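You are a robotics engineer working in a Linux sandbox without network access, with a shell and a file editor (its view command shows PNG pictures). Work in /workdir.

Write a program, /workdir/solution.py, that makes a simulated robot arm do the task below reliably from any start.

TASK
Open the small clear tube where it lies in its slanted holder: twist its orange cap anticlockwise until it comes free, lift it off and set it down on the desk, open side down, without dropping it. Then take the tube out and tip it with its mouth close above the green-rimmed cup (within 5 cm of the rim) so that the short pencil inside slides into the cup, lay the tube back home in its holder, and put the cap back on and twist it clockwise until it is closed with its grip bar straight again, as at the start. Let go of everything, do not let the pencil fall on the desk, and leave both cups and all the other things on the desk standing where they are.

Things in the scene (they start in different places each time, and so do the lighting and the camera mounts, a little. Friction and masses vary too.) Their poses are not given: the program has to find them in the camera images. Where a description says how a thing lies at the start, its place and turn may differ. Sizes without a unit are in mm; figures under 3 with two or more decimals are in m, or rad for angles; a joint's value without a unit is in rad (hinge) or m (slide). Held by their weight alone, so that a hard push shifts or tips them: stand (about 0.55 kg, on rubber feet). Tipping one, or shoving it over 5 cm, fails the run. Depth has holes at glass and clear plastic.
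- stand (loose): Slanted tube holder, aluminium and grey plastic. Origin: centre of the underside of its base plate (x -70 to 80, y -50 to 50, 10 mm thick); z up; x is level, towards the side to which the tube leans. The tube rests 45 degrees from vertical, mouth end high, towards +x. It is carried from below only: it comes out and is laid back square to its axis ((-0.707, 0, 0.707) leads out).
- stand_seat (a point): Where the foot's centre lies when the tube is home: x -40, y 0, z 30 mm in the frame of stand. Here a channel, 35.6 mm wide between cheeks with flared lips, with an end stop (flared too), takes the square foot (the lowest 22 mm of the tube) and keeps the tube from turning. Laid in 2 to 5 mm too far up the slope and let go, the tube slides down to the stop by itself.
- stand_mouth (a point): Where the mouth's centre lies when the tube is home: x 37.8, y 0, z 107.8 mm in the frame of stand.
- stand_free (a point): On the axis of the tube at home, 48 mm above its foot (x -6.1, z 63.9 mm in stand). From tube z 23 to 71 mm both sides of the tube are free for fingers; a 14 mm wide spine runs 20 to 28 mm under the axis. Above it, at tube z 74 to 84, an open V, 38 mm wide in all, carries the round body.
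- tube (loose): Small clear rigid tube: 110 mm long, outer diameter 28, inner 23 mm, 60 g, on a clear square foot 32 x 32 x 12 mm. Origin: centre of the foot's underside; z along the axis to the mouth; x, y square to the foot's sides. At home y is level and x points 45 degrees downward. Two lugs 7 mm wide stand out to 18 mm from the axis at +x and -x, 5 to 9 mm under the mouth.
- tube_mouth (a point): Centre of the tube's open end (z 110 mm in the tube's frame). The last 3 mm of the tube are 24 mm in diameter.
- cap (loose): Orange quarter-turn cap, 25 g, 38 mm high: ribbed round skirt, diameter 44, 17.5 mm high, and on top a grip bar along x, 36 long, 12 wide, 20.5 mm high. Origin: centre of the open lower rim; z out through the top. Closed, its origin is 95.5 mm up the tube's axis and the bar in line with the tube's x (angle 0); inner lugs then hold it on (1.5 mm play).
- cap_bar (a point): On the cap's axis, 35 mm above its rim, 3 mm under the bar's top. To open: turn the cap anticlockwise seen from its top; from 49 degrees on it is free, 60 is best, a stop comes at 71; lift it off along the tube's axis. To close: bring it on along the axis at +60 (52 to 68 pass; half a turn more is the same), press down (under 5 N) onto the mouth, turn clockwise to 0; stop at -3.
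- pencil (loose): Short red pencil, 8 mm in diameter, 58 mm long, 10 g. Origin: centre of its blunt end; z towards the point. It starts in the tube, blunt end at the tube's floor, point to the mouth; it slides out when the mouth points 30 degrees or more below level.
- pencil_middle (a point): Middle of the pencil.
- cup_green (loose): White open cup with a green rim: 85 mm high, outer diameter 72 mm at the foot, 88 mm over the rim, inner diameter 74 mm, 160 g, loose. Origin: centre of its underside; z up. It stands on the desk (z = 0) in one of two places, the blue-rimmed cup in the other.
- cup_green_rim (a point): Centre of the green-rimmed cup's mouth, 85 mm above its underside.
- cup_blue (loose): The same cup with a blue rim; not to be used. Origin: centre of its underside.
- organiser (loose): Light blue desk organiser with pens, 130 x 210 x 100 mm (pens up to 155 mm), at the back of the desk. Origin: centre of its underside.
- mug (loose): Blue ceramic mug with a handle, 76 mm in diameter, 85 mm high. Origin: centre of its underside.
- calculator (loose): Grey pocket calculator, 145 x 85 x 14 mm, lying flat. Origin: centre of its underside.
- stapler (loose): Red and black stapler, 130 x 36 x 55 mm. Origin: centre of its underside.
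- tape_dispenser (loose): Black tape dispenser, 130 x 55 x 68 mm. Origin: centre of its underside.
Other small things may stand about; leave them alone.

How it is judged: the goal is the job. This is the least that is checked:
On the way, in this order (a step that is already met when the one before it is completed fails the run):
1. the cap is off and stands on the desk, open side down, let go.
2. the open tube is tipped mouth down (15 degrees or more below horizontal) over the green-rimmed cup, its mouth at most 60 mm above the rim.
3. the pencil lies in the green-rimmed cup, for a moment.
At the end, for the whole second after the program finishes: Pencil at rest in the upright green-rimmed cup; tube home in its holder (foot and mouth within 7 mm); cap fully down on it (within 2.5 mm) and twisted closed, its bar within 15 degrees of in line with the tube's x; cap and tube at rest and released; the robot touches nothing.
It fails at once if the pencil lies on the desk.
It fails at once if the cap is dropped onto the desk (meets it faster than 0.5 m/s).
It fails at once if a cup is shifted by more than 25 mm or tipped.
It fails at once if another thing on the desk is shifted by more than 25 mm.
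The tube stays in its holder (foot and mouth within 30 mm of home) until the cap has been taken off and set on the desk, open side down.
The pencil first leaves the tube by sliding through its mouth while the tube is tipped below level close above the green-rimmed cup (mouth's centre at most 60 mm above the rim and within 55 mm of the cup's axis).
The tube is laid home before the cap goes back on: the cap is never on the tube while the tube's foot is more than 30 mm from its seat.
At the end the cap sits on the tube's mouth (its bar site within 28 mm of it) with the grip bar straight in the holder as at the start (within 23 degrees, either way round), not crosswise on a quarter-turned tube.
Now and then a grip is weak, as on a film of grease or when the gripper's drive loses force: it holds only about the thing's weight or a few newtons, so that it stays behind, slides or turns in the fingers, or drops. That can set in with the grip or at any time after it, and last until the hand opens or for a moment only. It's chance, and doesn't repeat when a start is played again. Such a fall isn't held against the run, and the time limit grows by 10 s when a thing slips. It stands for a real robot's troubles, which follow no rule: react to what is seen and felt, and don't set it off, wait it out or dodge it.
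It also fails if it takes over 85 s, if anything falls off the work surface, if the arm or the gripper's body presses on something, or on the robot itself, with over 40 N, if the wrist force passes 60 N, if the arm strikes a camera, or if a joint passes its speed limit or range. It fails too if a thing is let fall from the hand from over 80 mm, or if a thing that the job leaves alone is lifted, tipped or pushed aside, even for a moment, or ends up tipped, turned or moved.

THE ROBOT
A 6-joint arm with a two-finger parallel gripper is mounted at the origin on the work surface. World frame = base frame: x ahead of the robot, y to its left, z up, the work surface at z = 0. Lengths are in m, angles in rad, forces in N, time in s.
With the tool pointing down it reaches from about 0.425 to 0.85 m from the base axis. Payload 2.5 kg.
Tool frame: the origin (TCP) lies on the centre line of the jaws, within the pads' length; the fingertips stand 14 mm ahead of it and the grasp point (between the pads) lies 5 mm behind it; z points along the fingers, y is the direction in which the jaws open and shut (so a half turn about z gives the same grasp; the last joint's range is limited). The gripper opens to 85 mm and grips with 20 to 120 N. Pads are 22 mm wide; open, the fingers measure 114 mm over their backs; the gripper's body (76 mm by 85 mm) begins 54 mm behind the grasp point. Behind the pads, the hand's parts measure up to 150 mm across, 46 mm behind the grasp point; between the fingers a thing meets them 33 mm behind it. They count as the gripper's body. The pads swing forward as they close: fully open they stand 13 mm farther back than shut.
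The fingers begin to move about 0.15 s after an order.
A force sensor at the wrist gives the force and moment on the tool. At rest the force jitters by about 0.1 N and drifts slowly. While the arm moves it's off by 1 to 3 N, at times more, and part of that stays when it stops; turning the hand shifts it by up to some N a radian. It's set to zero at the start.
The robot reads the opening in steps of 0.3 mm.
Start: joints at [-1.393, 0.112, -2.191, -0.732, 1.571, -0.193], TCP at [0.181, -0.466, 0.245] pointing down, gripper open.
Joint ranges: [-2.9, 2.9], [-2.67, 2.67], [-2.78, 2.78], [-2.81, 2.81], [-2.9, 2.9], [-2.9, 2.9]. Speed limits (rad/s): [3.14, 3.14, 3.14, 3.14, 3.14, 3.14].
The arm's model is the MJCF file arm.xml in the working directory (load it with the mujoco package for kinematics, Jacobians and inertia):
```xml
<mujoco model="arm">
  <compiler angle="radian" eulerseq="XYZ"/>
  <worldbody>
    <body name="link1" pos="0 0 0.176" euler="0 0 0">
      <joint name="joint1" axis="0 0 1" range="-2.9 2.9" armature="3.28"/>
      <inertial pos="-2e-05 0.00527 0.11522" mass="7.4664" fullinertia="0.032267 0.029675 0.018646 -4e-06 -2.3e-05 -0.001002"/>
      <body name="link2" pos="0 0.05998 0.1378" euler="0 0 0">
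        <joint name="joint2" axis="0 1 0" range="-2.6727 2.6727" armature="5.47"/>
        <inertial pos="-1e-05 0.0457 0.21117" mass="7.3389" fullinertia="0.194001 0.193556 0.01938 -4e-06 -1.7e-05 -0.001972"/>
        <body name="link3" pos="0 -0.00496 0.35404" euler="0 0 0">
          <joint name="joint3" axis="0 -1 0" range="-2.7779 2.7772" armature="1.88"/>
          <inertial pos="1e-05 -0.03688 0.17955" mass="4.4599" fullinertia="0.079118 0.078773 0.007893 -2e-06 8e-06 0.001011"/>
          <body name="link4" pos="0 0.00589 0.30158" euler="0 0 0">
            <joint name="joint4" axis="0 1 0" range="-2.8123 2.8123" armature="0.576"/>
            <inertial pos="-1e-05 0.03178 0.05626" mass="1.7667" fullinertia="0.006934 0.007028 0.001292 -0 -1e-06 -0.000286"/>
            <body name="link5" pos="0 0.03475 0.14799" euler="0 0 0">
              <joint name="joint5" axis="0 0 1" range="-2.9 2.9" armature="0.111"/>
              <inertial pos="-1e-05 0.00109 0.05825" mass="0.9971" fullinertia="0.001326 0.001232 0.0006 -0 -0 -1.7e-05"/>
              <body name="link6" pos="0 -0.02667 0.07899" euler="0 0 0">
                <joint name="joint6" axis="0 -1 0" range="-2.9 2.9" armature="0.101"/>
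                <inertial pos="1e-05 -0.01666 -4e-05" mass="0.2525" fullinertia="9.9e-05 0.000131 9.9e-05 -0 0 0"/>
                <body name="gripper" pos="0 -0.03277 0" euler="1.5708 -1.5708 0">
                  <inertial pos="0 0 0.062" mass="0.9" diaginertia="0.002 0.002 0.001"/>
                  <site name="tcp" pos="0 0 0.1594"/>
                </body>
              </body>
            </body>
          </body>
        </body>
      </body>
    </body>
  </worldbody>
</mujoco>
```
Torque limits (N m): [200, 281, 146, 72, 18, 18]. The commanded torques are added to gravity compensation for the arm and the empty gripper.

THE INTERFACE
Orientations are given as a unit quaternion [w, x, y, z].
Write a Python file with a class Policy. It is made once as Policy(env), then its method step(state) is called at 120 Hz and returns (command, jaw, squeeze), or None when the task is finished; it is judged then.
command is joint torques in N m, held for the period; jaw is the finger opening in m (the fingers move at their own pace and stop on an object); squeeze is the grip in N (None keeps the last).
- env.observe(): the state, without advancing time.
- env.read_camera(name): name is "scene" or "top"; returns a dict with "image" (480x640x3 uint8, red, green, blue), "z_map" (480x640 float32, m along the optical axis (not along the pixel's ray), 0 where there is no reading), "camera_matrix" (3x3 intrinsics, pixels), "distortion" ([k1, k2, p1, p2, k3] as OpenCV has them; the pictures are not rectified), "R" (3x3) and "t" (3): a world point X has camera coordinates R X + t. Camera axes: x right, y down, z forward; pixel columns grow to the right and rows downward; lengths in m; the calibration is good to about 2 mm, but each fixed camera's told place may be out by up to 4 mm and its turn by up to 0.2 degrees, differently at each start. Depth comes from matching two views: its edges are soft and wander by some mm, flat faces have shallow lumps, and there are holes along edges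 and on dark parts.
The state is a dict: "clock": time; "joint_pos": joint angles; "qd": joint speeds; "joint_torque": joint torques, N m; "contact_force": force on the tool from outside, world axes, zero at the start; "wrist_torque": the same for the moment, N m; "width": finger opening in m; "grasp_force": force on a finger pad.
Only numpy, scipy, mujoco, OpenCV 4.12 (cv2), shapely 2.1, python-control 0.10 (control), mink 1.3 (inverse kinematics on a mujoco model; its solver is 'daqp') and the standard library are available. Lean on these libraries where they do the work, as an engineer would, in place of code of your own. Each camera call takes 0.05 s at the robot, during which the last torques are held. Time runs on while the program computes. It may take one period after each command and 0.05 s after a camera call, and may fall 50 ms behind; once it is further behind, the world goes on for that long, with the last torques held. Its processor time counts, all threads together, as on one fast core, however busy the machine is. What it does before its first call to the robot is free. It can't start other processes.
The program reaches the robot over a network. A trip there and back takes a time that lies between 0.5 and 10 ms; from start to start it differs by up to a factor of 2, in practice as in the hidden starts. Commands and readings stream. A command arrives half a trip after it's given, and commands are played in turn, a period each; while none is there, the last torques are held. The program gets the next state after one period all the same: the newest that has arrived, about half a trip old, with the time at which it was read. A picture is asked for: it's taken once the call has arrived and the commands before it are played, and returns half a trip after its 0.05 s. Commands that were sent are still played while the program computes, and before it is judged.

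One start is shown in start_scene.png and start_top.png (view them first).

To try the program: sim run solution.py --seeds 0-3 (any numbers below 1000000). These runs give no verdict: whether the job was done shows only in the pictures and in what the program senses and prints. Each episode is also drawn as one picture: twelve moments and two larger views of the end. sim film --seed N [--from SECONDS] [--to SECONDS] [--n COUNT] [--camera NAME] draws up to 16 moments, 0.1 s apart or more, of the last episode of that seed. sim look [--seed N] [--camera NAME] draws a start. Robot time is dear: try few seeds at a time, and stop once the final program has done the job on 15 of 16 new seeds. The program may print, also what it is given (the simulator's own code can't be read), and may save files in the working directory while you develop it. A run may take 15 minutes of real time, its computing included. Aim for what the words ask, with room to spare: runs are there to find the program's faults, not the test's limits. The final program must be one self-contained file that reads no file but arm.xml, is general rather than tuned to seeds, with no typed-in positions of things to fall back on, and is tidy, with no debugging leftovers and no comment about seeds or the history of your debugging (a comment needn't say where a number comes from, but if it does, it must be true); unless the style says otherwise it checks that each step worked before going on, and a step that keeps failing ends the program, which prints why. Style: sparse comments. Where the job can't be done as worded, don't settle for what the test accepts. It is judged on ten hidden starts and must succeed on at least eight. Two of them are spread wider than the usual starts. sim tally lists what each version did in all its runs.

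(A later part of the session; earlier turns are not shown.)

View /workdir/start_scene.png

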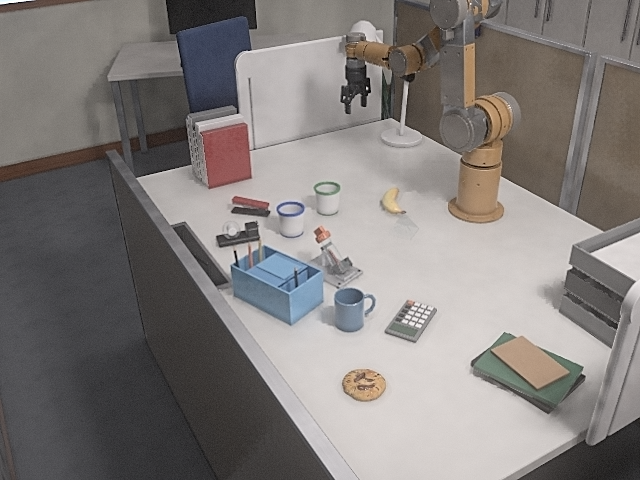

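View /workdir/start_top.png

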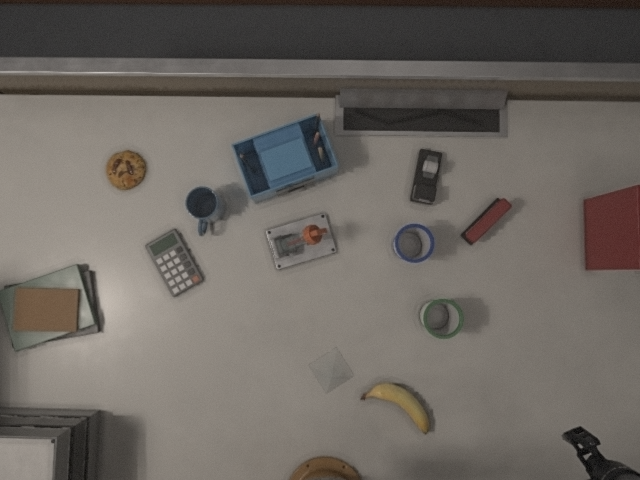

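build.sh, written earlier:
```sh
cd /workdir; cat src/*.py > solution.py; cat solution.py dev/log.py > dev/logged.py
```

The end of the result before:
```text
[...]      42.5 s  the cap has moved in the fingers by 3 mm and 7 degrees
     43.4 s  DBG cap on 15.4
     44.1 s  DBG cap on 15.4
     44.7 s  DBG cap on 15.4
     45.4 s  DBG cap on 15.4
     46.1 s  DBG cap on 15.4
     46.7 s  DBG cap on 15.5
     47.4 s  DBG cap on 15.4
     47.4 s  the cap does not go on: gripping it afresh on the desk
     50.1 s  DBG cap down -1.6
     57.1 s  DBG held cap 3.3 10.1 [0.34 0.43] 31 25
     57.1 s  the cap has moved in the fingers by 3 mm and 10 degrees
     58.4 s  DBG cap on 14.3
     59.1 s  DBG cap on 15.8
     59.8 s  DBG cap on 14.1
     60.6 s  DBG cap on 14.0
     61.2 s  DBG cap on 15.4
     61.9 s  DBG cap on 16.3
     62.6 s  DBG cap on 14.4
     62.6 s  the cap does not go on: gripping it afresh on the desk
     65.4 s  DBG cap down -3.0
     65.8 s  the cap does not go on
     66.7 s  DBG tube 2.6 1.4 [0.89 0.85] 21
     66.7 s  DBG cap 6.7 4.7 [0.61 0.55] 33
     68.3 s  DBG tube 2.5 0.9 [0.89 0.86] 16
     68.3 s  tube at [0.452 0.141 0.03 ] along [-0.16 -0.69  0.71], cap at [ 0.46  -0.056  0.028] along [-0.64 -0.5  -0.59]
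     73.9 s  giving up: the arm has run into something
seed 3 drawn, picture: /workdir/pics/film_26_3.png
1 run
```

```bash
cd /workdir; python dev/v4.py 442_101 34.1,.454,-.064,.01 42.5 57.1 66.7,.46,-.056,.01 68.3,.46,-.056,.01; sim film --seed 3 --from 26 --to 74 --n 16
```

View /workdir/pics/b.png

View /workdir/pics/film_26_3.png

```text
picture: /workdir/pics/part_1_3.png
```

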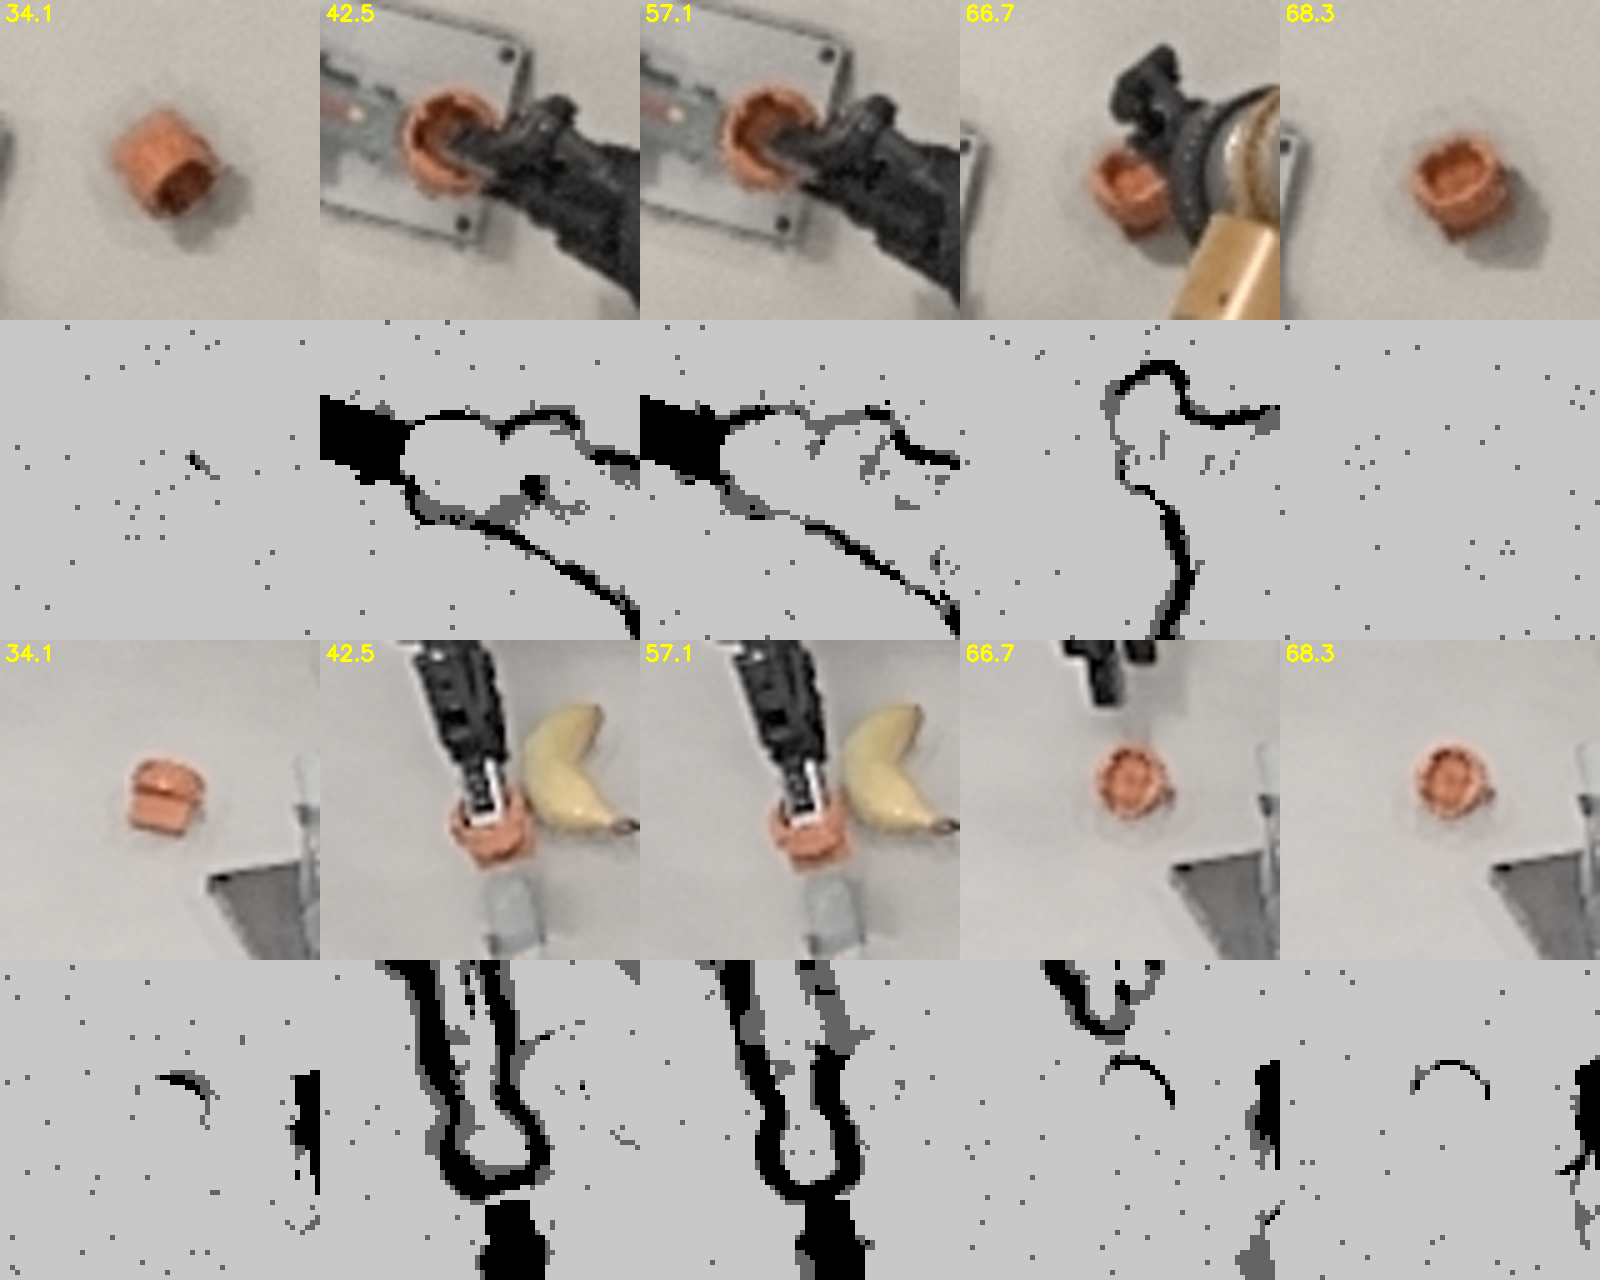

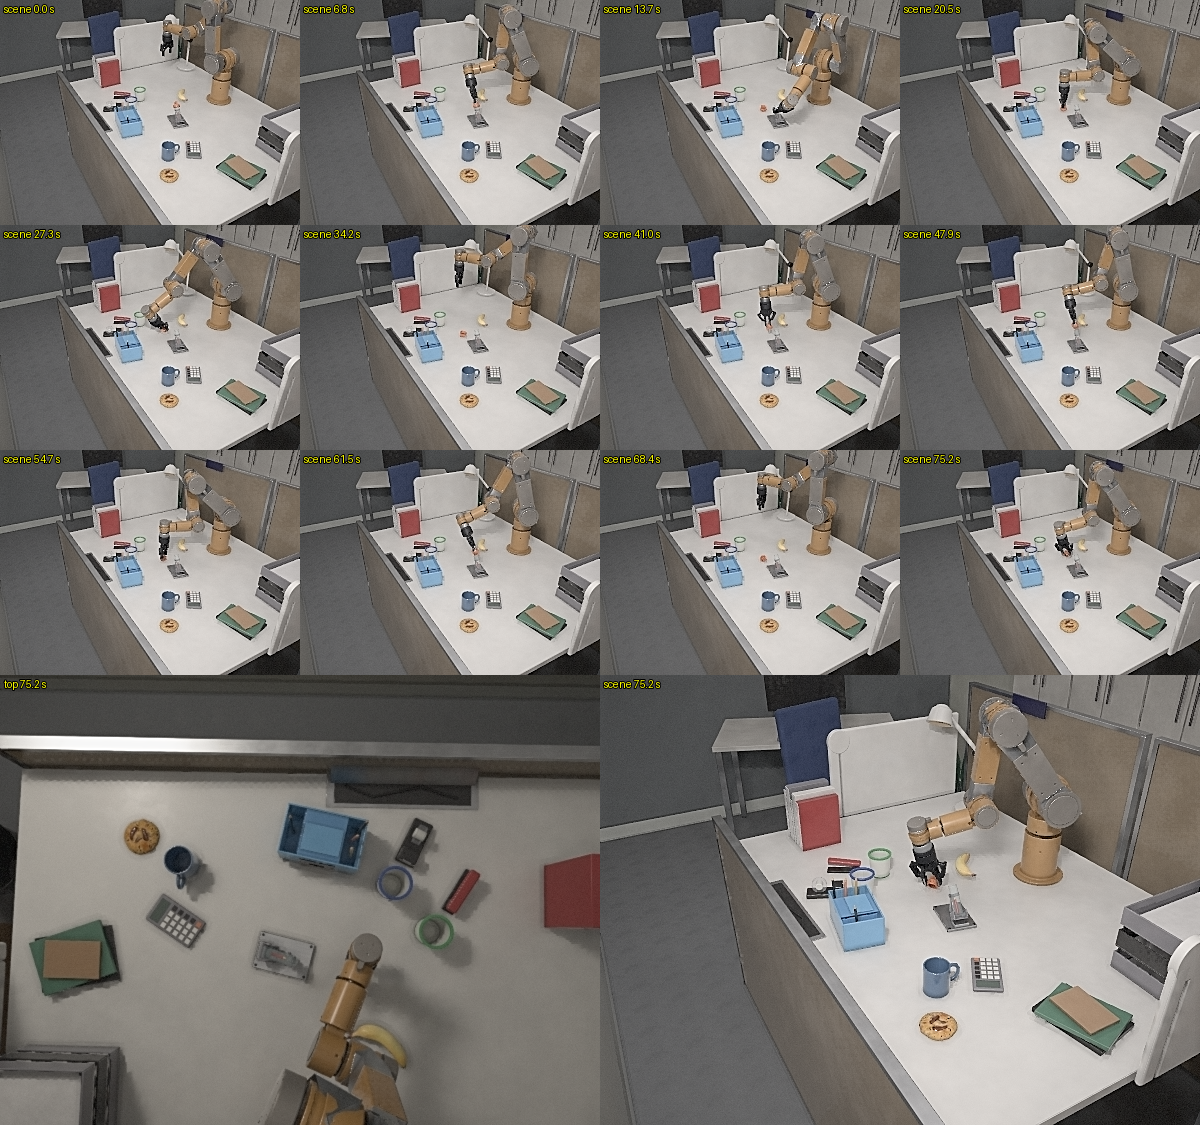

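```bash
cd /workdir; cp data/r_442_101.pkl data/r_capA.pkl; cp data/r_504_249.pkl data/r_tubeA.pkl; cp data/r_579_195.pkl data/r_capB.pkl; cat > dev/t_cap.py <<'E'
exec(open('dev/rd.py').read().split("if __name__")[0]);import time
def get(n,t):
    D=load(n);V=views(D);home=D['stand'][-1]@TUBE_IN_STAND
    for v in V[:2]:v[3].camera.memorise(v[3],home)
    t=min((v[0] for v in V),key=lambda x:abs(x-t));return [v[3] for v in V if v[0]==t],home
if __name__=='__main__':
  for n,t in(('capA',34.1),('capA',68.3),('capA',14.2),('capB',41.9),('tubeA',25.3),('400_259',16.6)):
    vs,home=get(n,t);top=vs[0];B=blobs((top.orange>.07)&~top.camera.other_orange,110,900);centre=min(B,key=lambda b:norm(top.at_height(b[1],.02)[0]-[.46,0,0]))[1];print(n,t,len(B))
    for tilt,roll in((0,0),(101,0),(128,90),(180,0)):
        R=[]
        for yaw in np.arange(0,360 if tilt%180 else 180,30)*DEG:
            pose=resting(turn('z',yaw)@turn('y',tilt*DEG)@turn('z',roll*DEG),CAP_PARTS);m=(pose@CAP_MIDDLE)[:3,3];pose=shift(*(top.at_height(centre,m[2])[0]-m))@pose
            if not R:o=cap_outline(vs,pose)
            c=(pose@CAP_MIDDLE)[:3,3];f=lambda p:shift(c[0]+p[0]*.003,c[1]+p[1]*.003,abs(p[3])*.001)@turn('z',p[2]*.2)@shift(-c[0],-c[1])@pose
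            x,v=refine(lambda p:-o.score(f(p)),[0,0,0,0],[1,1,1,1],120,.05);R.append((round(-v),round((yaw+x[2]*.2)/DEG)))
        print('  ',tilt,sorted(R)[::-1][:5])
  vs,home=get('tubeA',25.3);P=find_tube(vs);o=tube_outline(vs,P);print([round(o.fit(P@TUBE_MIDDLE@turn('y',a)@turn('z',b)@inv(TUBE_MIDDLE))[1]) for a in(0,np.pi) for b in (0,np.pi/2)],P.round(2))
E
python dev/t_cap.py; cat > dev/reach.py <<'E'
exec(open('solution.py').read())
A=Arm();A.limits=A.limits+10;lim=A.model.jnt_range[:,1]
S=shift(*[.437,.151]+.0026*np.array([-.43,-.9])+.0023*np.array([.9,-.43]))@turn('z',-115.4*DEG)
for a in range(0,62,6):print(a,np.round([(lim-abs(A.ik(S@TUBE_IN_STAND@CAP_ON_TUBE@turn('z',a*DEG)@bar_grip(b*DEG,0))))[:5].min() for b in(-32,-24,-16,-8,0,8,16,24,32)],3))
E
python dev/reach.py
```

```text
capA 34.1 1
   0 [(373, 156), (373, 138), (373, 123), (373, 115), (372, -13)]
   101 [(327, 248), (327, 245), (326, 247), (316, 180), (316, 159)]
   128 [(374, 38), (373, 41), (373, 39), (360, 228), (360, 225)]
   180 [(357, 162), (357, 158), (357, -3), (356, -1), (355, 123)]
capA 68.3 1
   0 [(332, 92), (331, 101), (331, 98), (330, 146), (330, -7)]
   101 [(298, 242), (297, 240), (295, 219), (295, 186), (294, 187)]
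   128 [(333, 214), (332, 218), (332, 213), (322, 22), (322, 21)]
   180 [(324, 159), (324, 132), (324, -5), (321, 117), (321, 20)]
capA 14.2 1
   0 [(360, 150), (360, 114), (360, 112), (360, 107), (359, -18)]
   101 [(300, 241), (299, 247), (298, 258), (293, 130), (293, 130)]
   128 [(329, 67), (329, 45), (327, 87), (327, 29), (320, 144)]
   180 [(328, 135), (327, 129), (326, 158), (325, 134), (325, -6)]
capB 41.9 1
   0 [(381, 142), (381, 125), (381, 110), (380, 104), (380, -44)]
   101 [(310, 237), (310, 119), (310, 117), (309, 231), (309, 123)]
   128 [(349, 70), (349, 65), (348, 64), (347, 46), (339, 128)]
   180 [(321, 125), (321, 112), (321, 110), (320, 151), (320, -20)]
tubeA 25.3 1
   0 [(379, 148), (378, 137), (378, 136), (378, 123), (378, -29)]
   101 [(310, 240), (310, 240), (309, 241), (307, 101), (306, 118)]
   128 [(346, 72), (346, 62), (345, 49), (344, 67), (333, 137)]
   180 [(334, 159), (333, 125), (333, 124), (333, -9), (332, 115)]
400_259 16.6 1
   0 [(383, 145), (383, 135), (383, 126), (383, -35), (383, -35)]
   101 [(313, 123), (312, 127), (312, 123), (311, 104), (309, 237)]
   128 [(357, 70), (357, 69), (357, 69), (357, 68), (354, 43)]
   180 [(321, 124), (321, 119), (320, 154), (320, 113), (320, -22)]
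[826, 820, 760, 764] [[-0.01  0.94  0.34  0.47]
 [-0.02  0.34 -0.94  0.01]
 [-1.   -0.01  0.02  0.02]
 [ 0.    0.    0.    1.  ]]
Traceback (most recent call last):
  File "/workdir/dev/reach.py", line 4, in <module>
    for a in range(0,62,6):print(a,np.round([(lim-abs(A.ik(S@TUBE_IN_STAND@CAP_ON_TUBE@turn('z',a*DEG)@bar_grip(b*DEG,0))))[:5].min() for b in(-32,-24,-16,-8,0,8,16,24,32)],3))
                                                      ~~~~^^^^^^^^^^^^^^^^^^^^^^^^^^^^^^^^^^^^^^^^^^^^^^^^^^^^^^^^^^^^^^^
  File "<string>", line 491, in ik
Unreachable: a pose is out of the arm's reach
```

```bash
cd /workdir; cat > dev/t_cap2.py <<'E'
exec(open('dev/t_cap.py').read().split("if __name__=='__main__':\n  for")[0].replace("exec(open('dev/rd.py').read().split(\"if __name__\")[0])","exec(open('dev/rd.py').read().split('if __name'+'__')[0])"))
def cap_faces():
    low, high = ring(0.022, 0, 12), ring(0.022, SKIRT_HEIGHT, 12)
    skirt = [(np.array([low[i - 1], low[i], high[i], high[i - 1]]), (low[i - 1] + low[i]), i // 2) for i in range(12)]
    skirt += [(high, UP, 6), (low, -UP, 7), (ring(0.016, 0, 12), -UP, 8)]
    bar = CAP_PARTS[1]
    sides = [(bar[bar @ n > (bar @ n).max() - 1e-6][[0, 1, 3, 2]], n, 9 + k) for k, n in enumerate(np.r_[np.eye(3), -np.eye(3)[:2]])]
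    return skirt, sides
FACES=cap_faces()
def shading(o,pose,G,show=None):
    out=[]
    for (view,corner,patch),g in zip(o.layers,G):
        eye=apply(inv(pose),view.eye);lab=np.zeros(patch.shape,np.uint8)
        for part in FACES if eye[2]>SKIRT_HEIGHT else FACES[::-1]:
            for pts,n,l in part:
                if (eye-pts[0])@n>0: cv2.fillConvexPoly(lab,(((view.project(apply(pose,pts))-corner+.5)*3-.5)*16).astype(np.int32),l+1,shift=4)
        k=patch>.6;l=lab[k];x=g[k];cnt=np.bincount(l);s=np.bincount(l,x)
        out.append(((x*x).sum()-(s*s/np.maximum(cnt,1)).sum())/(x.var()*len(x)))
    return np.array(out)
for n,t in(('capA',34.1),('capA',68.3),('capA',14.2),('capB',41.9),('capB',62.4),('tubeA',25.3),('400_259',16.6),('497_187',15.3),('407_248',28.7)):
    vs,home=get(n,t);top=vs[0];B=blobs((top.orange>.07)&~top.camera.other_orange,110,900);centre=min(B,key=lambda b:norm(top.at_height(b[1],.02)[0]-[.46,0,0]))[1];print(n,t,len(B))
    for tilt,roll in((0,0),(101,0),(128,90),(180,0)):
        R=[]
        for yaw in np.arange(0,360 if tilt%180 else 180,30)*DEG:
            pose=resting(turn('z',yaw)@turn('y',tilt*DEG)@turn('z',roll*DEG),CAP_PARTS);m=(pose@CAP_MIDDLE)[:3,3];pose=shift(*(top.at_height(centre,m[2])[0]-m))@pose
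            if not R:
                o=cap_outline(vs,pose);G=[cv2.resize(cv2.getRectSubPix(np.ascontiguousarray(v.image[...,0]),(113,113),tuple(c+56)),None,fx=3,fy=3) for v,c,_ in o.layers]
            c=(pose@CAP_MIDDLE)[:3,3];f=lambda p:shift(c[0]+p[0]*.003,c[1]+p[1]*.003,abs(p[3])*.001)@turn('z',p[2]*.2)@shift(-c[0],-c[1])@pose
            x,v=refine(lambda p:-o.score(f(p))+100*shading(o,f(p),G).sum(),[0,0,0,0],[1,1,1,1],60,.05);R.append((round(-v),round((yaw+x[2]*.2)/DEG),round(o.score(f(x))),shading(o,f(x),G).round(2).tolist()))
        print('  ',tilt,sorted(R)[::-1][:3])
E
python dev/t_cap2.py; sed -i 's/(-32,-24,-16,-8,0,8,16,24,32)/(-24,-16,-8,0,8,16,24,32)/' dev/reach.py; python dev/reach.py
```

```text
capA 34.1 1
   0 [(211, -58, 340, [0.9, 0.39]), (202, 11, 348, [0.95, 0.52]), (200, 132, 350, [0.62, 0.88])]
   101 [(211, 237, 322, [0.27, 0.83]), (211, 232, 319, [0.24, 0.84]), (210, 226, 319, [0.24, 0.85])]
   128 [(300, 37, 371, [0.15, 0.57]), (299, 40, 372, [0.15, 0.57]), (299, 39, 373, [0.14, 0.6])]
   180 [(203, 125, 328, [0.62, 0.63]), (201, 131, 334, [0.68, 0.65]), (199, 128, 326, [0.64, 0.63])]
capA 68.3 1
   0 [(206, 118, 320, [0.43, 0.7]), (206, 116, 316, [0.42, 0.67]), (205, 117, 315, [0.41, 0.69])]
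   101 [(192, 311, 289, [0.46, 0.52]), (192, 310, 290, [0.45, 0.53]), (191, 250, 296, [0.56, 0.48])]
   128 [(189, 26, 312, [0.52, 0.71]), (189, 26, 312, [0.51, 0.72]), (186, 29, 313, [0.55, 0.72])]
   180 [(197, -5, 322, [0.7, 0.55]), (196, 177, 322, [0.7, 0.56]), (196, 115, 322, [0.7, 0.57])]
capA 14.2 1
   0 [(230, 128, 355, [0.57, 0.69]), (229, 125, 356, [0.57, 0.7]), (228, 127, 353, [0.58, 0.66])]
   101 [(217, 222, 293, [0.19, 0.57]), (216, 220, 291, [0.16, 0.59]), (209, 214, 278, [0.15, 0.53])]
   128 [(233, 225, 309, [0.26, 0.5]), (232, 228, 310, [0.29, 0.49]), (229, 246, 319, [0.33, 0.56])]
   180 [(210, -4, 311, [0.48, 0.54]), (209, 5, 308, [0.47, 0.52]), (208, 182, 309, [0.49, 0.52])]
capB 41.9 1
   0 [(257, 123, 377, [0.52, 0.68]), (257, -58, 377, [0.53, 0.67]), (256, 126, 375, [0.52, 0.66])]
   101 [(221, 232, 304, [0.24, 0.59]), (221, 229, 302, [0.22, 0.59]), (211, 247, 301, [0.39, 0.51])]
   128 [(249, 254, 325, [0.31, 0.45]), (248, 257, 323, [0.3, 0.45]), (248, 254, 324, [0.31, 0.44])]
   180 [(204, -10, 307, [0.53, 0.51]), (203, -1, 304, [0.51, 0.51]), (196, 174, 299, [0.54, 0.5])]
capB 62.4 1
   0 [(262, 122, 363, [0.5, 0.51]), (261, 123, 363, [0.5, 0.52]), (261, -57, 364, [0.52, 0.51])]
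   101 [(221, 229, 301, [0.22, 0.58]), (220, 232, 298, [0.26, 0.52]), (220, 229, 293, [0.23, 0.5])]
   128 [(249, 253, 316, [0.3, 0.37]), (249, 252, 318, [0.32, 0.36]), (248, 259, 314, [0.29, 0.37])]
   180 [(206, -11, 305, [0.56, 0.44]), (205, -5, 293, [0.44, 0.45]), (204, 170, 295, [0.45, 0.46])]
tubeA 25.3 1
   0 [(255, 130, 373, [0.49, 0.68]), (255, 130, 371, [0.49, 0.67]), (250, 128, 368, [0.5, 0.67])]
   101 [(220, 222, 301, [0.14, 0.67]), (219, 219, 300, [0.14, 0.66]), (216, 223, 296, [0.14, 0.65])]
   128 [(241, 41, 336, [0.37, 0.59]), (241, 40, 335, [0.36, 0.57]), (240, 42, 335, [0.37, 0.58])]
   180 [(212, 5, 322, [0.64, 0.46]), (212, 0, 321, [0.64, 0.46]), (210, 181, 318, [0.65, 0.43])]
400_259 16.6 1
   0 [(285, -48, 371, [0.37, 0.5]), (283, -49, 367, [0.34, 0.5]), (282, 133, 372, [0.36, 0.54])]
   101 [(190, 129, 304, [0.49, 0.65]), (187, 125, 308, [0.55, 0.66]), (182, 106, 303, [0.55, 0.66])]
   128 [(216, 31, 340, [0.53, 0.71]), (214, 39, 341, [0.56, 0.71]), (214, 29, 339, [0.53, 0.71])]
   180 [(194, 110, 318, [0.68, 0.56]), (193, 110, 317, [0.7, 0.54]), (191, 122, 317, [0.69, 0.57])]
497_187 15.3 1
   0 [(201, 116, 291, [0.49, 0.41]), (200, 116, 292, [0.49, 0.43]), (200, 115, 294, [0.49, 0.45])]
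   101 [(172, 378, 236, [0.14, 0.5]), (172, 18, 236, [0.14, 0.5]), (172, 17, 236, [0.13, 0.52])]
   128 [(197, 344, 265, [0.27, 0.41]), (196, 345, 264, [0.28, 0.4]), (196, 46, 271, [0.25, 0.5])]
   180 [(158, -18, 263, [0.76, 0.28]), (157, 164, 258, [0.72, 0.3]), (154, 160, 253, [0.68, 0.31])]
407_248 28.7 1
   0 [(276, 0, 355, [0.46, 0.33]), (275, 179, 355, [0.44, 0.35]), (274, 181, 356, [0.45, 0.37])]
   101 [(191, 351, 280, [0.36, 0.53]), (190, 96, 283, [0.29, 0.64]), (190, -8, 280, [0.38, 0.53])]
   128 [(229, 318, 314, [0.38, 0.48]), (227, 319, 311, [0.37, 0.47]), (221, -42, 305, [0.38, 0.46])]
   180 [(191, 122, 300, [0.61, 0.48]), (190, -14, 289, [0.53, 0.46]), (189, 156, 301, [0.61, 0.52])]
Traceback (most recent call last):
  File "/workdir/dev/reach.py", line 4, in <module>
    for a in range(0,62,6):print(a,np.round([(lim-abs(A.ik(S@TUBE_IN_STAND@CAP_ON_TUBE@turn('z',a*DEG)@bar_grip(b*DEG,0))))[:5].min() for b in(-24,-16,-8,0,8,16,24,32)],3))
                                                      ~~~~^^^^^^^^^^^^^^^^^^^^^^^^^^^^^^^^^^^^^^^^^^^^^^^^^^^^^^^^^^^^^^^
  File "<string>", line 491, in ik
Unreachable: a pose is out of the arm's reach
```

```bash
cd /workdir; cat > dev/t_cap3.py <<'E'
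exec(open('dev/rd.py').read().split('if __name'+'__')[0])
exec(open('dev/t_cap.py').read().split('\n',1)[1].split("if __name__")[0])
ims=[]
for n,t in(('capA',34.1),('capA',68.3),('capA',14.2),('capB',41.9),('capB',62.4),('tubeA',25.3),('400_259',16.6),('497_187',15.3),('407_248',28.7),('406_193',15.2)):
    try: vs,home=get(n,t)
    except Exception as e: print(e);continue
    top=vs[0];B=blobs((top.orange>.07)&~top.camera.other_orange,110,900);mask,centre=min(B,key=lambda b:norm(top.at_height(b[1],.02)[0]-[.46,0,0]))
    v,u=np.mgrid[:480,:640];H=(top.eye+top.rays(np.c_[u.ravel(),v.ravel()])*top.depth.reshape(-1,1))[:,2].reshape(480,640);r=np.hypot(u-centre[0],v-centre[1]);ok=top.depth>0
    base=np.median(H[ok&(r>14)&(r<20)]);print(n,t,mask.sum(),[round((H[ok&(r>=a)&(r<b)].mean()-base)*1e3,1) for a,b in((0,3),(3,6),(6,9),(9,12),(0,8))],round(base*1e3,1))
    x,y=centre.astype(int);ims.append(cv2.resize(cv2.applyColorMap(((H[y-20:y+20,x-20:x+20]-base+.005)*4500).clip(0,255).astype(np.uint8),cv2.COLORMAP_TURBO),None,fx=5,fy=5,interpolation=0))
cv2.imwrite('pics/b.png',np.hstack(ims))
E
python dev/t_cap3.py; cat > dev/reach.py <<'E'
exec(open('solution.py').read())
A=Arm();A.limits=A.limits+10;lim=A.model.jnt_range[:,1]
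S=shift(*[.437,.151]+.0026*np.array([-.43,-.9])+.0023*np.array([.9,-.43]))@turn('z',-115.4*DEG)
def m(a,b):
    try:return (lim-abs(A.ik(S@TUBE_IN_STAND@CAP_ON_TUBE@turn('z',a*DEG)@bar_grip(b*DEG,0))))[:5].min()
    except Unreachable:return -1
for a in range(0,62,6):print(a,np.round([m(a,b) for b in(-40,-32,-24,-16,-8,0,8,16,24,32)],3))
E
python dev/reach.py
```

View /workdir/pics/b.png

```text
capA 34.1 282 [np.float64(37.0), np.float64(26.9), np.float64(15.8), np.float64(5.2), np.float64(24.5)] -0.8
capA 68.3 284 [np.float64(19.7), np.float64(22.8), np.float64(17.3), np.float64(4.7), np.float64(21.1)] -0.8
capA 14.2 251 [np.float64(30.3), np.float64(24.9), np.float64(12.5), np.float64(2.0), np.float64(21.6)] -1.0
capB 41.9 250 [np.float64(33.7), np.float64(26.6), np.float64(16.6), np.float64(4.6), np.float64(24.1)] 3.4
capB 62.4 243 [np.float64(32.0), np.float64(24.6), np.float64(15.9), np.float64(4.4), np.float64(22.7)] 4.2
tubeA 25.3 243 [np.float64(33.7), np.float64(26.5), np.float64(17.4), np.float64(4.7), np.float64(24.6)] -6.7
400_259 16.6 262 [np.float64(32.3), np.float64(24.6), np.float64(14.7), np.float64(3.3), np.float64(22.5)] 4.0
497_187 15.3 240 [np.float64(31.1), np.float64(24.3), np.float64(13.6), np.float64(2.7), np.float64(21.5)] -2.4
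407_248 28.7 241 [np.float64(29.8), np.float64(24.5), np.float64(14.6), np.float64(3.6), np.float64(22.0)] 1.4
406_193 15.2 255 [np.float64(30.6), np.float64(24.7), np.float64(14.4), np.float64(3.8), np.float64(22.2)] 4.2
0 [ 0.177  0.111  0.057  0.016 -0.011 -0.024 -0.034 -0.04  -0.04  -1.   ]
6 [ 0.132  0.077  0.034  0.003 -0.015 -0.024 -0.032 -0.033 -0.009  0.057]
12 [ 0.092  0.048  0.015 -0.007 -0.019 -0.024 -0.028 -0.017  0.038  0.094]
18 [ 0.061  0.027  0.002 -0.014 -0.022 -0.024 -0.023  0.004  0.091  0.134]
24 [ 0.041  0.014 -0.005 -0.018 -0.024 -0.024 -0.016  0.029  0.143  0.175]
30 [ 0.035  0.012 -0.005 -0.017 -0.025 -0.024 -0.008  0.056  0.191  0.218]
36 [ 0.044  0.004  0.002 -0.014 -0.025 -0.024  0.     0.082  0.234  0.26 ]
42 [-0.125 -0.15  -0.119 -0.018 -0.023 -0.024  0.009  0.106  0.271  0.303]
48 [-0.273 -0.277 -0.226 -0.101 -0.021 -0.024  0.017  0.129  0.302  0.345]
54 [-0.392 -0.382 -0.316 -0.174 -0.019 -0.024  0.025  0.149  0.328  0.387]
60 [-0.487 -0.466 -0.389 -0.235 -0.016 -0.024  0.033  0.166  0.349  0.429]
```

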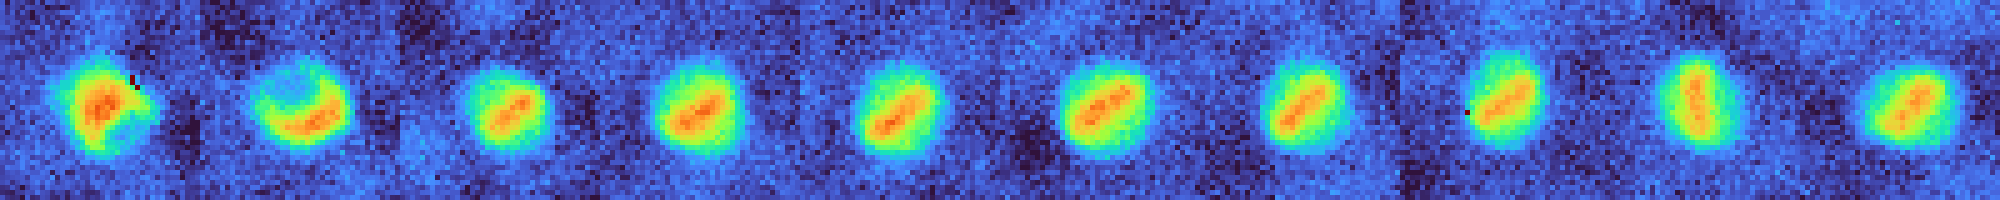

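```bash
cd /workdir; python - <<'E'
import sys;sys.path.insert(0,'dev');from ed import edit
edit('b_vision.py',
("    def screens(","    def hidden(",'''    @cached_property
    def heights(self):
        """Height above the desk of what each pixel shows, relative to the told place."""
        v, u = np.ogrid[:480, :640]
        x, y = (u - self.K[0, 2]) / self.K[0, 0], (v - self.K[1, 2]) / self.K[1, 1]
        return self.told_eye[2] + self.depth * (x * self.R[0, 2] + y * self.R[1, 2] + self.R[2, 2])

    def screens(self, point, margin=0.0):
        """Pixels that show something off the desk and nearer to the camera than this point."""
        return (self.depth > 0) & (self.depth < (point - self.eye) @ self.R[2] - margin) & (self.heights > 0.025)

'''),
(" what each pixel shows, relative to the told place."," what each pixel shows."),
("def find_cap(","def find_tube(",'''def cap_body():
    """Points that fill the cap, hollow and all."""
    steps = np.arange(-0.0216, 0.022, 0.0018)
    points = grid(steps, steps, np.linspace(0, 0.038, 18))
    radius, (x, y, z) = norm(points[:, :2], axis=1), abs(points).T
    skirt = (radius < 0.022) & (z < 0.018) & ((radius > 0.016) | (z > 0.014))
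    return points[skirt | ((x < 0.018) & (y < 0.006) & (z > SKIRT_HEIGHT))]


CAP_BODY = cap_body()


def relief_misfit(top, centre, cap):
    """Mean square (mm^2) between the depth picture around this pixel and a cap in this pose."""
    corner = np.clip(centre.astype(int) - 14, 2, [608, 448])
    points = apply(cap, CAP_BODY)
    u, v = np.clip((top.project(points) - corner).round().astype(int), 0, 28).T
    model = np.full((29, 29), points[:, 2].min(), np.float32)
    np.maximum.at(model, (v, u), points[:, 2].astype(np.float32))
    model = cv2.GaussianBlur(model, (0, 0), 1.8)
    window = np.s_[corner[1] - 2:corner[1] + 31, corner[0] - 2:corner[0] + 31]
    seen = np.where(top.depth[window] > 0, top.heights[window], np.pad(model, 2, "edge")).astype(np.float32)
    errors = np.clip(sliding_window_view(seen, model.shape) - model, -0.025, 0.025)
    return 1e6 * errors.var(axis=(2, 3)).min()


def find_cap(views, on_tube):
    """Pose of the cap wherever it is: on the tube, or lying any way up."""
    top = views[0]
    for mask, centre in blobs((top.orange > 0.07) & ~top.camera.other_orange, 110, 900):
        heights = top.heights[mask & (top.depth > 0)]
        if not heights.size or np.median(heights) > 0.16:
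            continue
        if np.median(heights) > 0.08:
            outline = cap_outline(views, on_tube)
            pose = outline.search([on_tube @ turn("z", a) for a in np.arange(-60, 91, 30) * DEG])
        else:
            outline = cap_outline(views, shift(*top.at_height(centre, 0.02)[0]) @ inv(CAP_MIDDLE))
            fits = []
            for tilt, roll in ((0, 0), (101, 0), (128, 90), (180, 0)):
                lie = resting(turn("y", tilt * DEG) @ turn("z", roll * DEG), CAP_PARTS)
                middle = (lie @ CAP_MIDDLE)[:3, 3]

                def laid(p):
                    x, y, _ = top.at_height(centre + p[:2], middle[2] + 0.004 * abs(p[3]))[0]
                    return shift(x, y, 0.004 * abs(p[3])) @ turn("z", 0.3 * p[2]) @ shift(*-middle[:2]) @ lie

                def cost(p):
                    return 6 * relief_misfit(top, centre, laid(p)) - outline.score(laid(p))

                starts = grid([0], [0], np.arange(0, 360 if tilt % 180 else 180, 20) * DEG / 0.3, [0])
                values, value = refine(cost, min(starts, key=cost), np.ones(4), 60, tolerance=0.05)
                fits.append((value, laid(values)))
            print("DBG", [(round(v), round(heading(p[:, 0] if abs(p[2,2])>.9 else p[:,2])/DEG), round(relief_misfit(top, centre, p)), round(p[2,3]*1e3)) for v, p in fits])
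            pose = min(fits, key=lambda f: f[0])[1]
        if outline.agreement(pose)[0] > 0.35:
            return pose
    return None


'''),
('''        depths = top.depth[mask & (top.depth > 0)]
        if depths.size and abs((top.eye + top.rays(centre)[0] * np.median(depths))[2] - cap[2]) < 0.04:''','''        heights = top.heights[mask & (top.depth > 0)]
        if heights.size and abs(np.median(heights) - cap[2]) < 0.04:'''))
edit('a_base.py',("from numpy.linalg","from numpy.lib.stride_tricks import sliding_window_view\nfrom numpy.linalg"))
E
sh build.sh; cat > dev/t_cap3.py <<'E'
exec(open('dev/rd.py').read().split('if __name'+'__')[0])
exec(open('dev/t_cap.py').read().split('\n',1)[1].split("if __name__")[0]);import time
for n,t in(('capA',34.1),('capA',68.3),('capA',14.2),('capB',41.9),('capB',62.4),('tubeA',25.3),('400_259',16.6),('497_187',15.3),('407_248',28.7),('406_193',15.2),('tubeA',76.8),('400_259',50.5)):
    vs,home=get(n,t);t0=time.time();p=find_cap(vs,home@CAP_ON_TUBE);print(n,t,p[:3,3],p[:3,2],round(time.time()-t0,2))
E
python dev/t_cap3.py
```

```text
DBG [(-290, 139, 13, 0), (-125, 160, 31, 25), (-268, 46, 17, 29), (-58, -37, 49, 39)]
capA 34.1 [ 0.4539 -0.0635  0.    ] [0. 0. 1.] 0.97
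DBG [(-226, 115, 17, 4), (-118, 167, 6, 47), (-257, -151, 12, 29), (-62, 171, 42, 39)]
capA 68.3 [ 0.4601 -0.0587  0.0288] [-0.6881 -0.3839 -0.6157] 0.95
DBG [(-286, 133, 12, 0), (-18, -118, 46, 25), (-137, 39, 32, 28), (30, -100, 56, 38)]
capA 14.2 [ 0.4461 -0.0708  0.0001] [0. 0. 1.] 0.88
DBG [(-343, 123, 6, 0), (-137, -131, 28, 25), (-191, -136, 22, 28), (-68, -5, 41, 38)]
capB 41.9 [0.4295 0.1561 0.0004] [0. 0. 1.] 0.95
DBG [(-337, 134, 5, 0), (-95, -128, 34, 25), (-189, -123, 21, 28), (-45, -15, 44, 38)]
capB 62.4 [0.4313 0.1534 0.0004] [0. 0. 1.] 0.91
DBG [(-345, 128, 5, 0), (-119, -137, 30, 25), (-227, 42, 19, 29), (-118, 177, 35, 38)]
tubeA 25.3 [0.4897 0.0794 0.0005] [0. 0. 1.] 0.88
DBG [(-344, 139, 6, 0), (-115, -123, 32, 25), (-205, 42, 25, 29), (-36, -81, 46, 38)]
400_259 16.6 [0.52   0.1842 0.0004] [0. 0. 1.] 0.71
DBG [(-248, 139, 8, 0), (-31, -118, 35, 26), (-113, -122, 24, 28), (15, -20, 47, 38)]
497_187 15.3 [0.4299 0.0336 0.    ] [0. 0. 1.] 0.65
DBG [(-317, 8, 7, 1), (-73, 106, 34, 25), (-196, 103, 21, 28), (-41, 179, 44, 38)]
407_248 28.7 [0.4605 0.0803 0.0011] [0. 0. 1.] 0.61
DBG [(-288, 126, 8, 4), (-81, -136, 32, 25), (-166, -135, 23, 28), (-59, -83, 42, 38)]
406_193 15.2 [0.5384 0.0753 0.0045] [0. 0. 1.] 0.67
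tubeA 76.8 [0.5013 0.2215 0.0974] [-0.0532 -0.6364  0.7695] 0.27
400_259 50.5 [0.3952 0.2308 0.0968] [-0.0889 -0.62    0.7795] 0.3
```

```bash
cd /workdir; cat > dev/t_cap4.py <<'E'
exec(open('dev/rd.py').read().split('if __name'+'__')[0])
exec(open('dev/t_cap.py').read().split('\n',1)[1].split("if __name__")[0])
rows=[]
for n,t,yaw in(('capA',34.1,39),('capA',68.3,214)):
    vs,home=get(n,t);top=vs[0];mask,centre=blobs((top.orange>.07)&~top.camera.other_orange,110,900)[0];r=[]
    corner=centre.astype(int)-14;r.append(top.heights[corner[1]:corner[1]+29,corner[0]:corner[0]+29]*(top.depth[corner[1]:corner[1]+29,corner[0]:corner[0]+29]>0))
    for tilt in(118,128,138):
      pose=resting(turn('z',yaw*DEG)@turn('y',tilt*DEG)@turn('z',90*DEG),CAP_PARTS);m=(pose@CAP_MIDDLE)[:3,3];pose=shift(*(top.at_height(centre,m[2])[0]-m))@pose
      o=cap_outline(vs,pose);pose,s=o.fit(pose,'xyz');print(tilt,s,pose[2,3],relief_misfit(top,centre,pose))
      P=apply(pose,CAP_BODY);u,v=np.clip((top.project(P)-corner).round().astype(int),0,28).T;M=np.zeros((29,29),np.float32);np.maximum.at(M,(v,u),P[:,2]);r+=[M,cv2.GaussianBlur(M,(0,0),1.8)]
    rows.append(np.hstack(r))
cv2.imwrite('pics/b.png',cv2.resize(cv2.applyColorMap(((np.vstack(rows)+.005)*4500).clip(0,255).astype(np.uint8),cv2.COLORMAP_TURBO),None,fx=8,fy=8,interpolation=0))
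E
python dev/t_cap4.py
```

View /workdir/pics/b.png

```text
118 362.09492966695007 0.027668643349381194 17.820026
128 373.2907401076716 0.028279274890711616 17.867697
138 372.0847327110069 0.032324652561840014 28.431498
118 328.5938448066403 0.028061544285129743 23.634903
128 332.3938023502563 0.028136156643256527 13.460945
138 322.7192609019946 0.03225104296146067 18.476805
```

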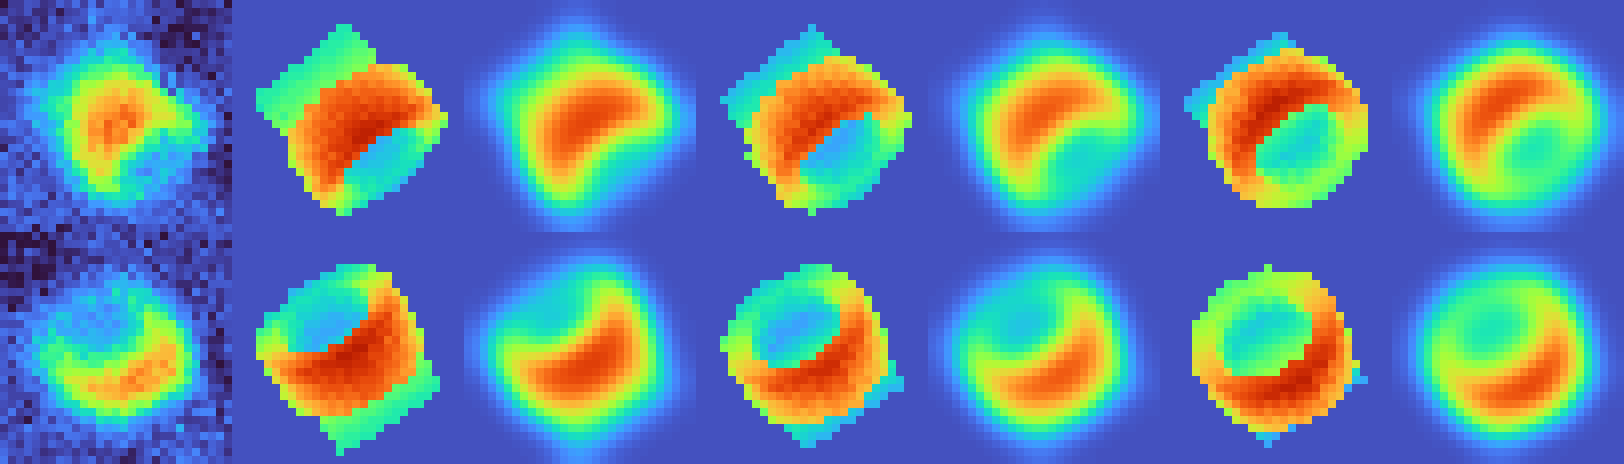

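```bash
cd /workdir; python - <<'E'
import sys;sys.path.insert(0,'dev');from ed import edit
edit('b_vision.py',("(radius > 0.016)","(radius > 0.0185)"),("model = cv2.GaussianBlur(model, (0, 0), 1.8)","model = 0.88 * cv2.GaussianBlur(model, (0, 0), 1.8)"),
('''                    x, y, _ = top.at_height(centre + p[:2], middle[2] + 0.004 * abs(p[3]))[0]
                    return shift(x, y, 0.004 * abs(p[3])) @''','''                    raised = min(0.004 * abs(p[3]), 0.012)
                    x, y, _ = top.at_height(centre + p[:2], middle[2] + raised)[0]
                    return shift(x, y, raised) @'''),
("                fits.append((value, laid(values)))","                # A fallen cap passes for an upright one more easily than the other way round.\n                fits.append((value + (40 if tilt == 0 else 0), laid(values)))"))
edit('c_arm.py',("        return spheres, min((hand[4:, 2] - hand[4:, 3]).min(), ","        return spheres, min((hand[6:, 2] - hand[6:, 3]).min(), "))
edit('d_motion.py',
("load=NOTHING, ignore=()):","load=NOTHING, ignore=(), airborne=False):"),
("        for name, other in self.obstacles.items():","        if airborne:\n            gaps = np.minimum(gaps, spheres[..., 2] - spheres[..., 3])\n        for name, other in self.obstacles.items():"),
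("self.gaps([start, goal], jaw, self.load)","self.gaps([start, goal], jaw, self.load, airborne=True)"),
("self.gaps(poses, jaw, self.load)","self.gaps(poses, jaw, self.load, airborne=True)"),
("1.875 * joints / 1.9,\n                       np.sqrt(5.8 * joints / 5)","1.875 * joints / 2.3,\n                       np.sqrt(5.8 * joints / 6.5)"))
edit('e_task.py',
("[0, 8, -8, 16, -16, 24, -24]","[0, 8, -8, 16, -16, 24, -24, 32, -32]"),
("        self.note(**{name: None})\n","        self.note(**{name: None})\n        self.cap_sure &= name != \"cap\"\n"),
("        self.cap_sure = False\n        self.note(tube=self.tube, cap=self.cap)","        self.note(tube=self.tube, cap=self.cap)"),
("            cap = find_cap(views, self.cap_seat)\n            if tube is not None and cap is not None:\n","            cap = self.cap if self.cap_sure and self.confirm_cap(views) else find_cap(views, self.cap_seat)\n            if tube is not None and cap is not None:\n                self.cap_sure &= cap is self.cap\n"),
("                if self.confirm_tube(views) and self.confirm_cap(views):","                if (self.cap_sure or self.cap_on_tube) and self.confirm_tube(views) and self.confirm_cap(views):"),
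("        as_good = outline.against(self.home) < outline.against(pose) + 22\n        return max(outline.agreement(pose)) > 0.4 and (as_good or (distance < 0.005 and angle < 4 * DEG))",
 "        as_good = outline.against(self.home) < outline.against(pose) + 22\n        near = distance < (0.011 if self.cap_on_tube else 0.005) and angle < 4 * DEG\n        return max(outline.agreement(pose)) > 0.4 and (as_good or near)"),
("            if self.confirm_cap(views) and self.confirm_tube(views) and abs(self.cap_angle(self.cap)) < 12 * DEG:","            self.note(cap=self.cap_seat)\n            if self.confirm_cap(views) and abs(self.cap_angle(self.cap)) < 12 * DEG:"),
("        self.note(cap=self.cap_seat)\n        grip, standoff","        grip, standoff"),
("        yield from self.bring_tube_home()\n        for _ in range(3):\n            if self.tippings and","    def plan_tube_grip",'''        for _ in range(3):
            if self.tippings:
                yield from self.bring_tube_home()
                if self.pencil_has_gone((yield from self.look())[0]):
                    return
            grip = yield from self.pick_tube()
            yield from self.lay_tube((yield from self.pour(grip)))
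        raise Setback("the pencil is still in the tube")

    def bring_tube_home(self):
        if not self.tube_home:
            yield from self.lay_tube((yield from self.pick_tube()))

'''),
("            yield from self.bring_tube_home()\n            yield from self.tidy_cap()","            yield from self.bring_tube_home()\n            if not self.roll_sure:\n                yield from self.square_tube()\n            yield from self.tidy_cap()"),
("            yield from self.line(shift(z=0.05) @ self.hand, speed=0.12)\n","            yield from self.line(shift(z=0.03) @ self.hand, speed=0.12)\n            raised = shift(z=0.06) @ tube @ TUBE_MIDDLE @ turn(\"y\", -20 * DEG) @ inv(TUBE_MIDDLE) @ grip\n            if tube[2, 2] < 0.3 and self.gap([raised], TUBE_WIDTH, self.load) > 0:\n                yield from self.line(raised)\n"),
("        grip = self.seen_grip(grip, (yield from self.look()))\n        if unsound():","        grip = self.seen_grip(grip, (yield from self.look()), slack=1 if self.tube_home else 2)\n        if unsound():"),
("                options.append((self.gap(poses, 0.055, ignore=self.obstacles), (flip, end)))","                gap = self.gap(poses, 0.055, ignore=self.obstacles)\n                if gap > -1:\n                    options.append((min(gap, 0.01) - 0.002 * abs(self.arm.ik(poses[0]) - self.q)[5], (flip, end)))"),
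("        for _ in range(3):\n            yield from self.grip(BAR_WIDTH)\n","        for _ in range(3):\n            yield from self.grip(BAR_WIDTH)\n"),
)
E
sh build.sh; python dev/t_cap3.py
```

```text
DBG [(-245, 140, 14, 0), (-183, 161, 22, 25), (-271, 42, 17, 29), (-115, -37, 39, 38)]
capA 34.1 [ 0.4458 -0.07    0.0291] [ 0.5876  0.525  -0.6157] 0.5
DBG [(-200, 115, 15, 4), (-97, -148, 33, 26), (-278, -151, 9, 28), (-119, -177, 34, 38)]
capA 68.3 [ 0.4604 -0.0582  0.0283] [-0.6868 -0.3864 -0.6157] 0.5
DBG [(-256, 126, 11, 0), (-109, 161, 29, 25), (-164, 44, 25, 29), (-86, -175, 39, 38)]
capA 14.2 [ 0.4462 -0.0713  0.    ] [0. 0. 1.] 0.47
DBG [(-296, 130, 7, 0), (-194, -131, 18, 25), (-203, -136, 20, 28), (-117, -21, 33, 38)]
capB 41.9 [0.4295 0.1559 0.0001] [0. 0. 1.] 0.52
DBG [(-295, 134, 6, 0), (-163, -125, 23, 25), (-217, -125, 17, 28), (-107, -19, 33, 38)]
capB 62.4 [0.4309 0.1537 0.    ] [0. 0. 1.] 0.5
DBG [(-294, 128, 7, 0), (-173, -135, 22, 25), (-232, 43, 18, 28), (-141, -169, 30, 39)]
tubeA 25.3 [0.4898 0.0793 0.0004] [0. 0. 1.] 0.5
DBG [(-306, 139, 6, 0), (-186, -126, 20, 25), (-231, -124, 17, 28), (-114, -80, 33, 38)]
400_259 16.6 [0.5202 0.1844 0.    ] [0. 0. 1.] 0.5
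DBG [(-216, 133, 7, 0), (-99, -117, 24, 26), (-152, -123, 18, 28), (-66, -18, 34, 38)]
497_187 15.3 [0.4298 0.0335 0.0001] [0. 0. 1.] 0.5
DBG [(-284, 8, 6, 1), (-153, 111, 21, 25), (-239, 91, 15, 28), (-117, -171, 31, 38)]
407_248 28.7 [0.4608 0.0806 0.0007] [0. 0. 1.] 0.52
DBG [(-258, 133, 6, 4), (-158, -136, 20, 25), (-195, -132, 18, 29), (-134, -76, 31, 38)]
406_193 15.2 [0.538  0.0751 0.0038] [0. 0. 1.] 0.52
tubeA 76.8 [0.5013 0.2215 0.0974] [-0.0532 -0.6364  0.7695] 0.23
400_259 50.5 [0.3952 0.2308 0.0968] [-0.0889 -0.62    0.7795] 0.23
```

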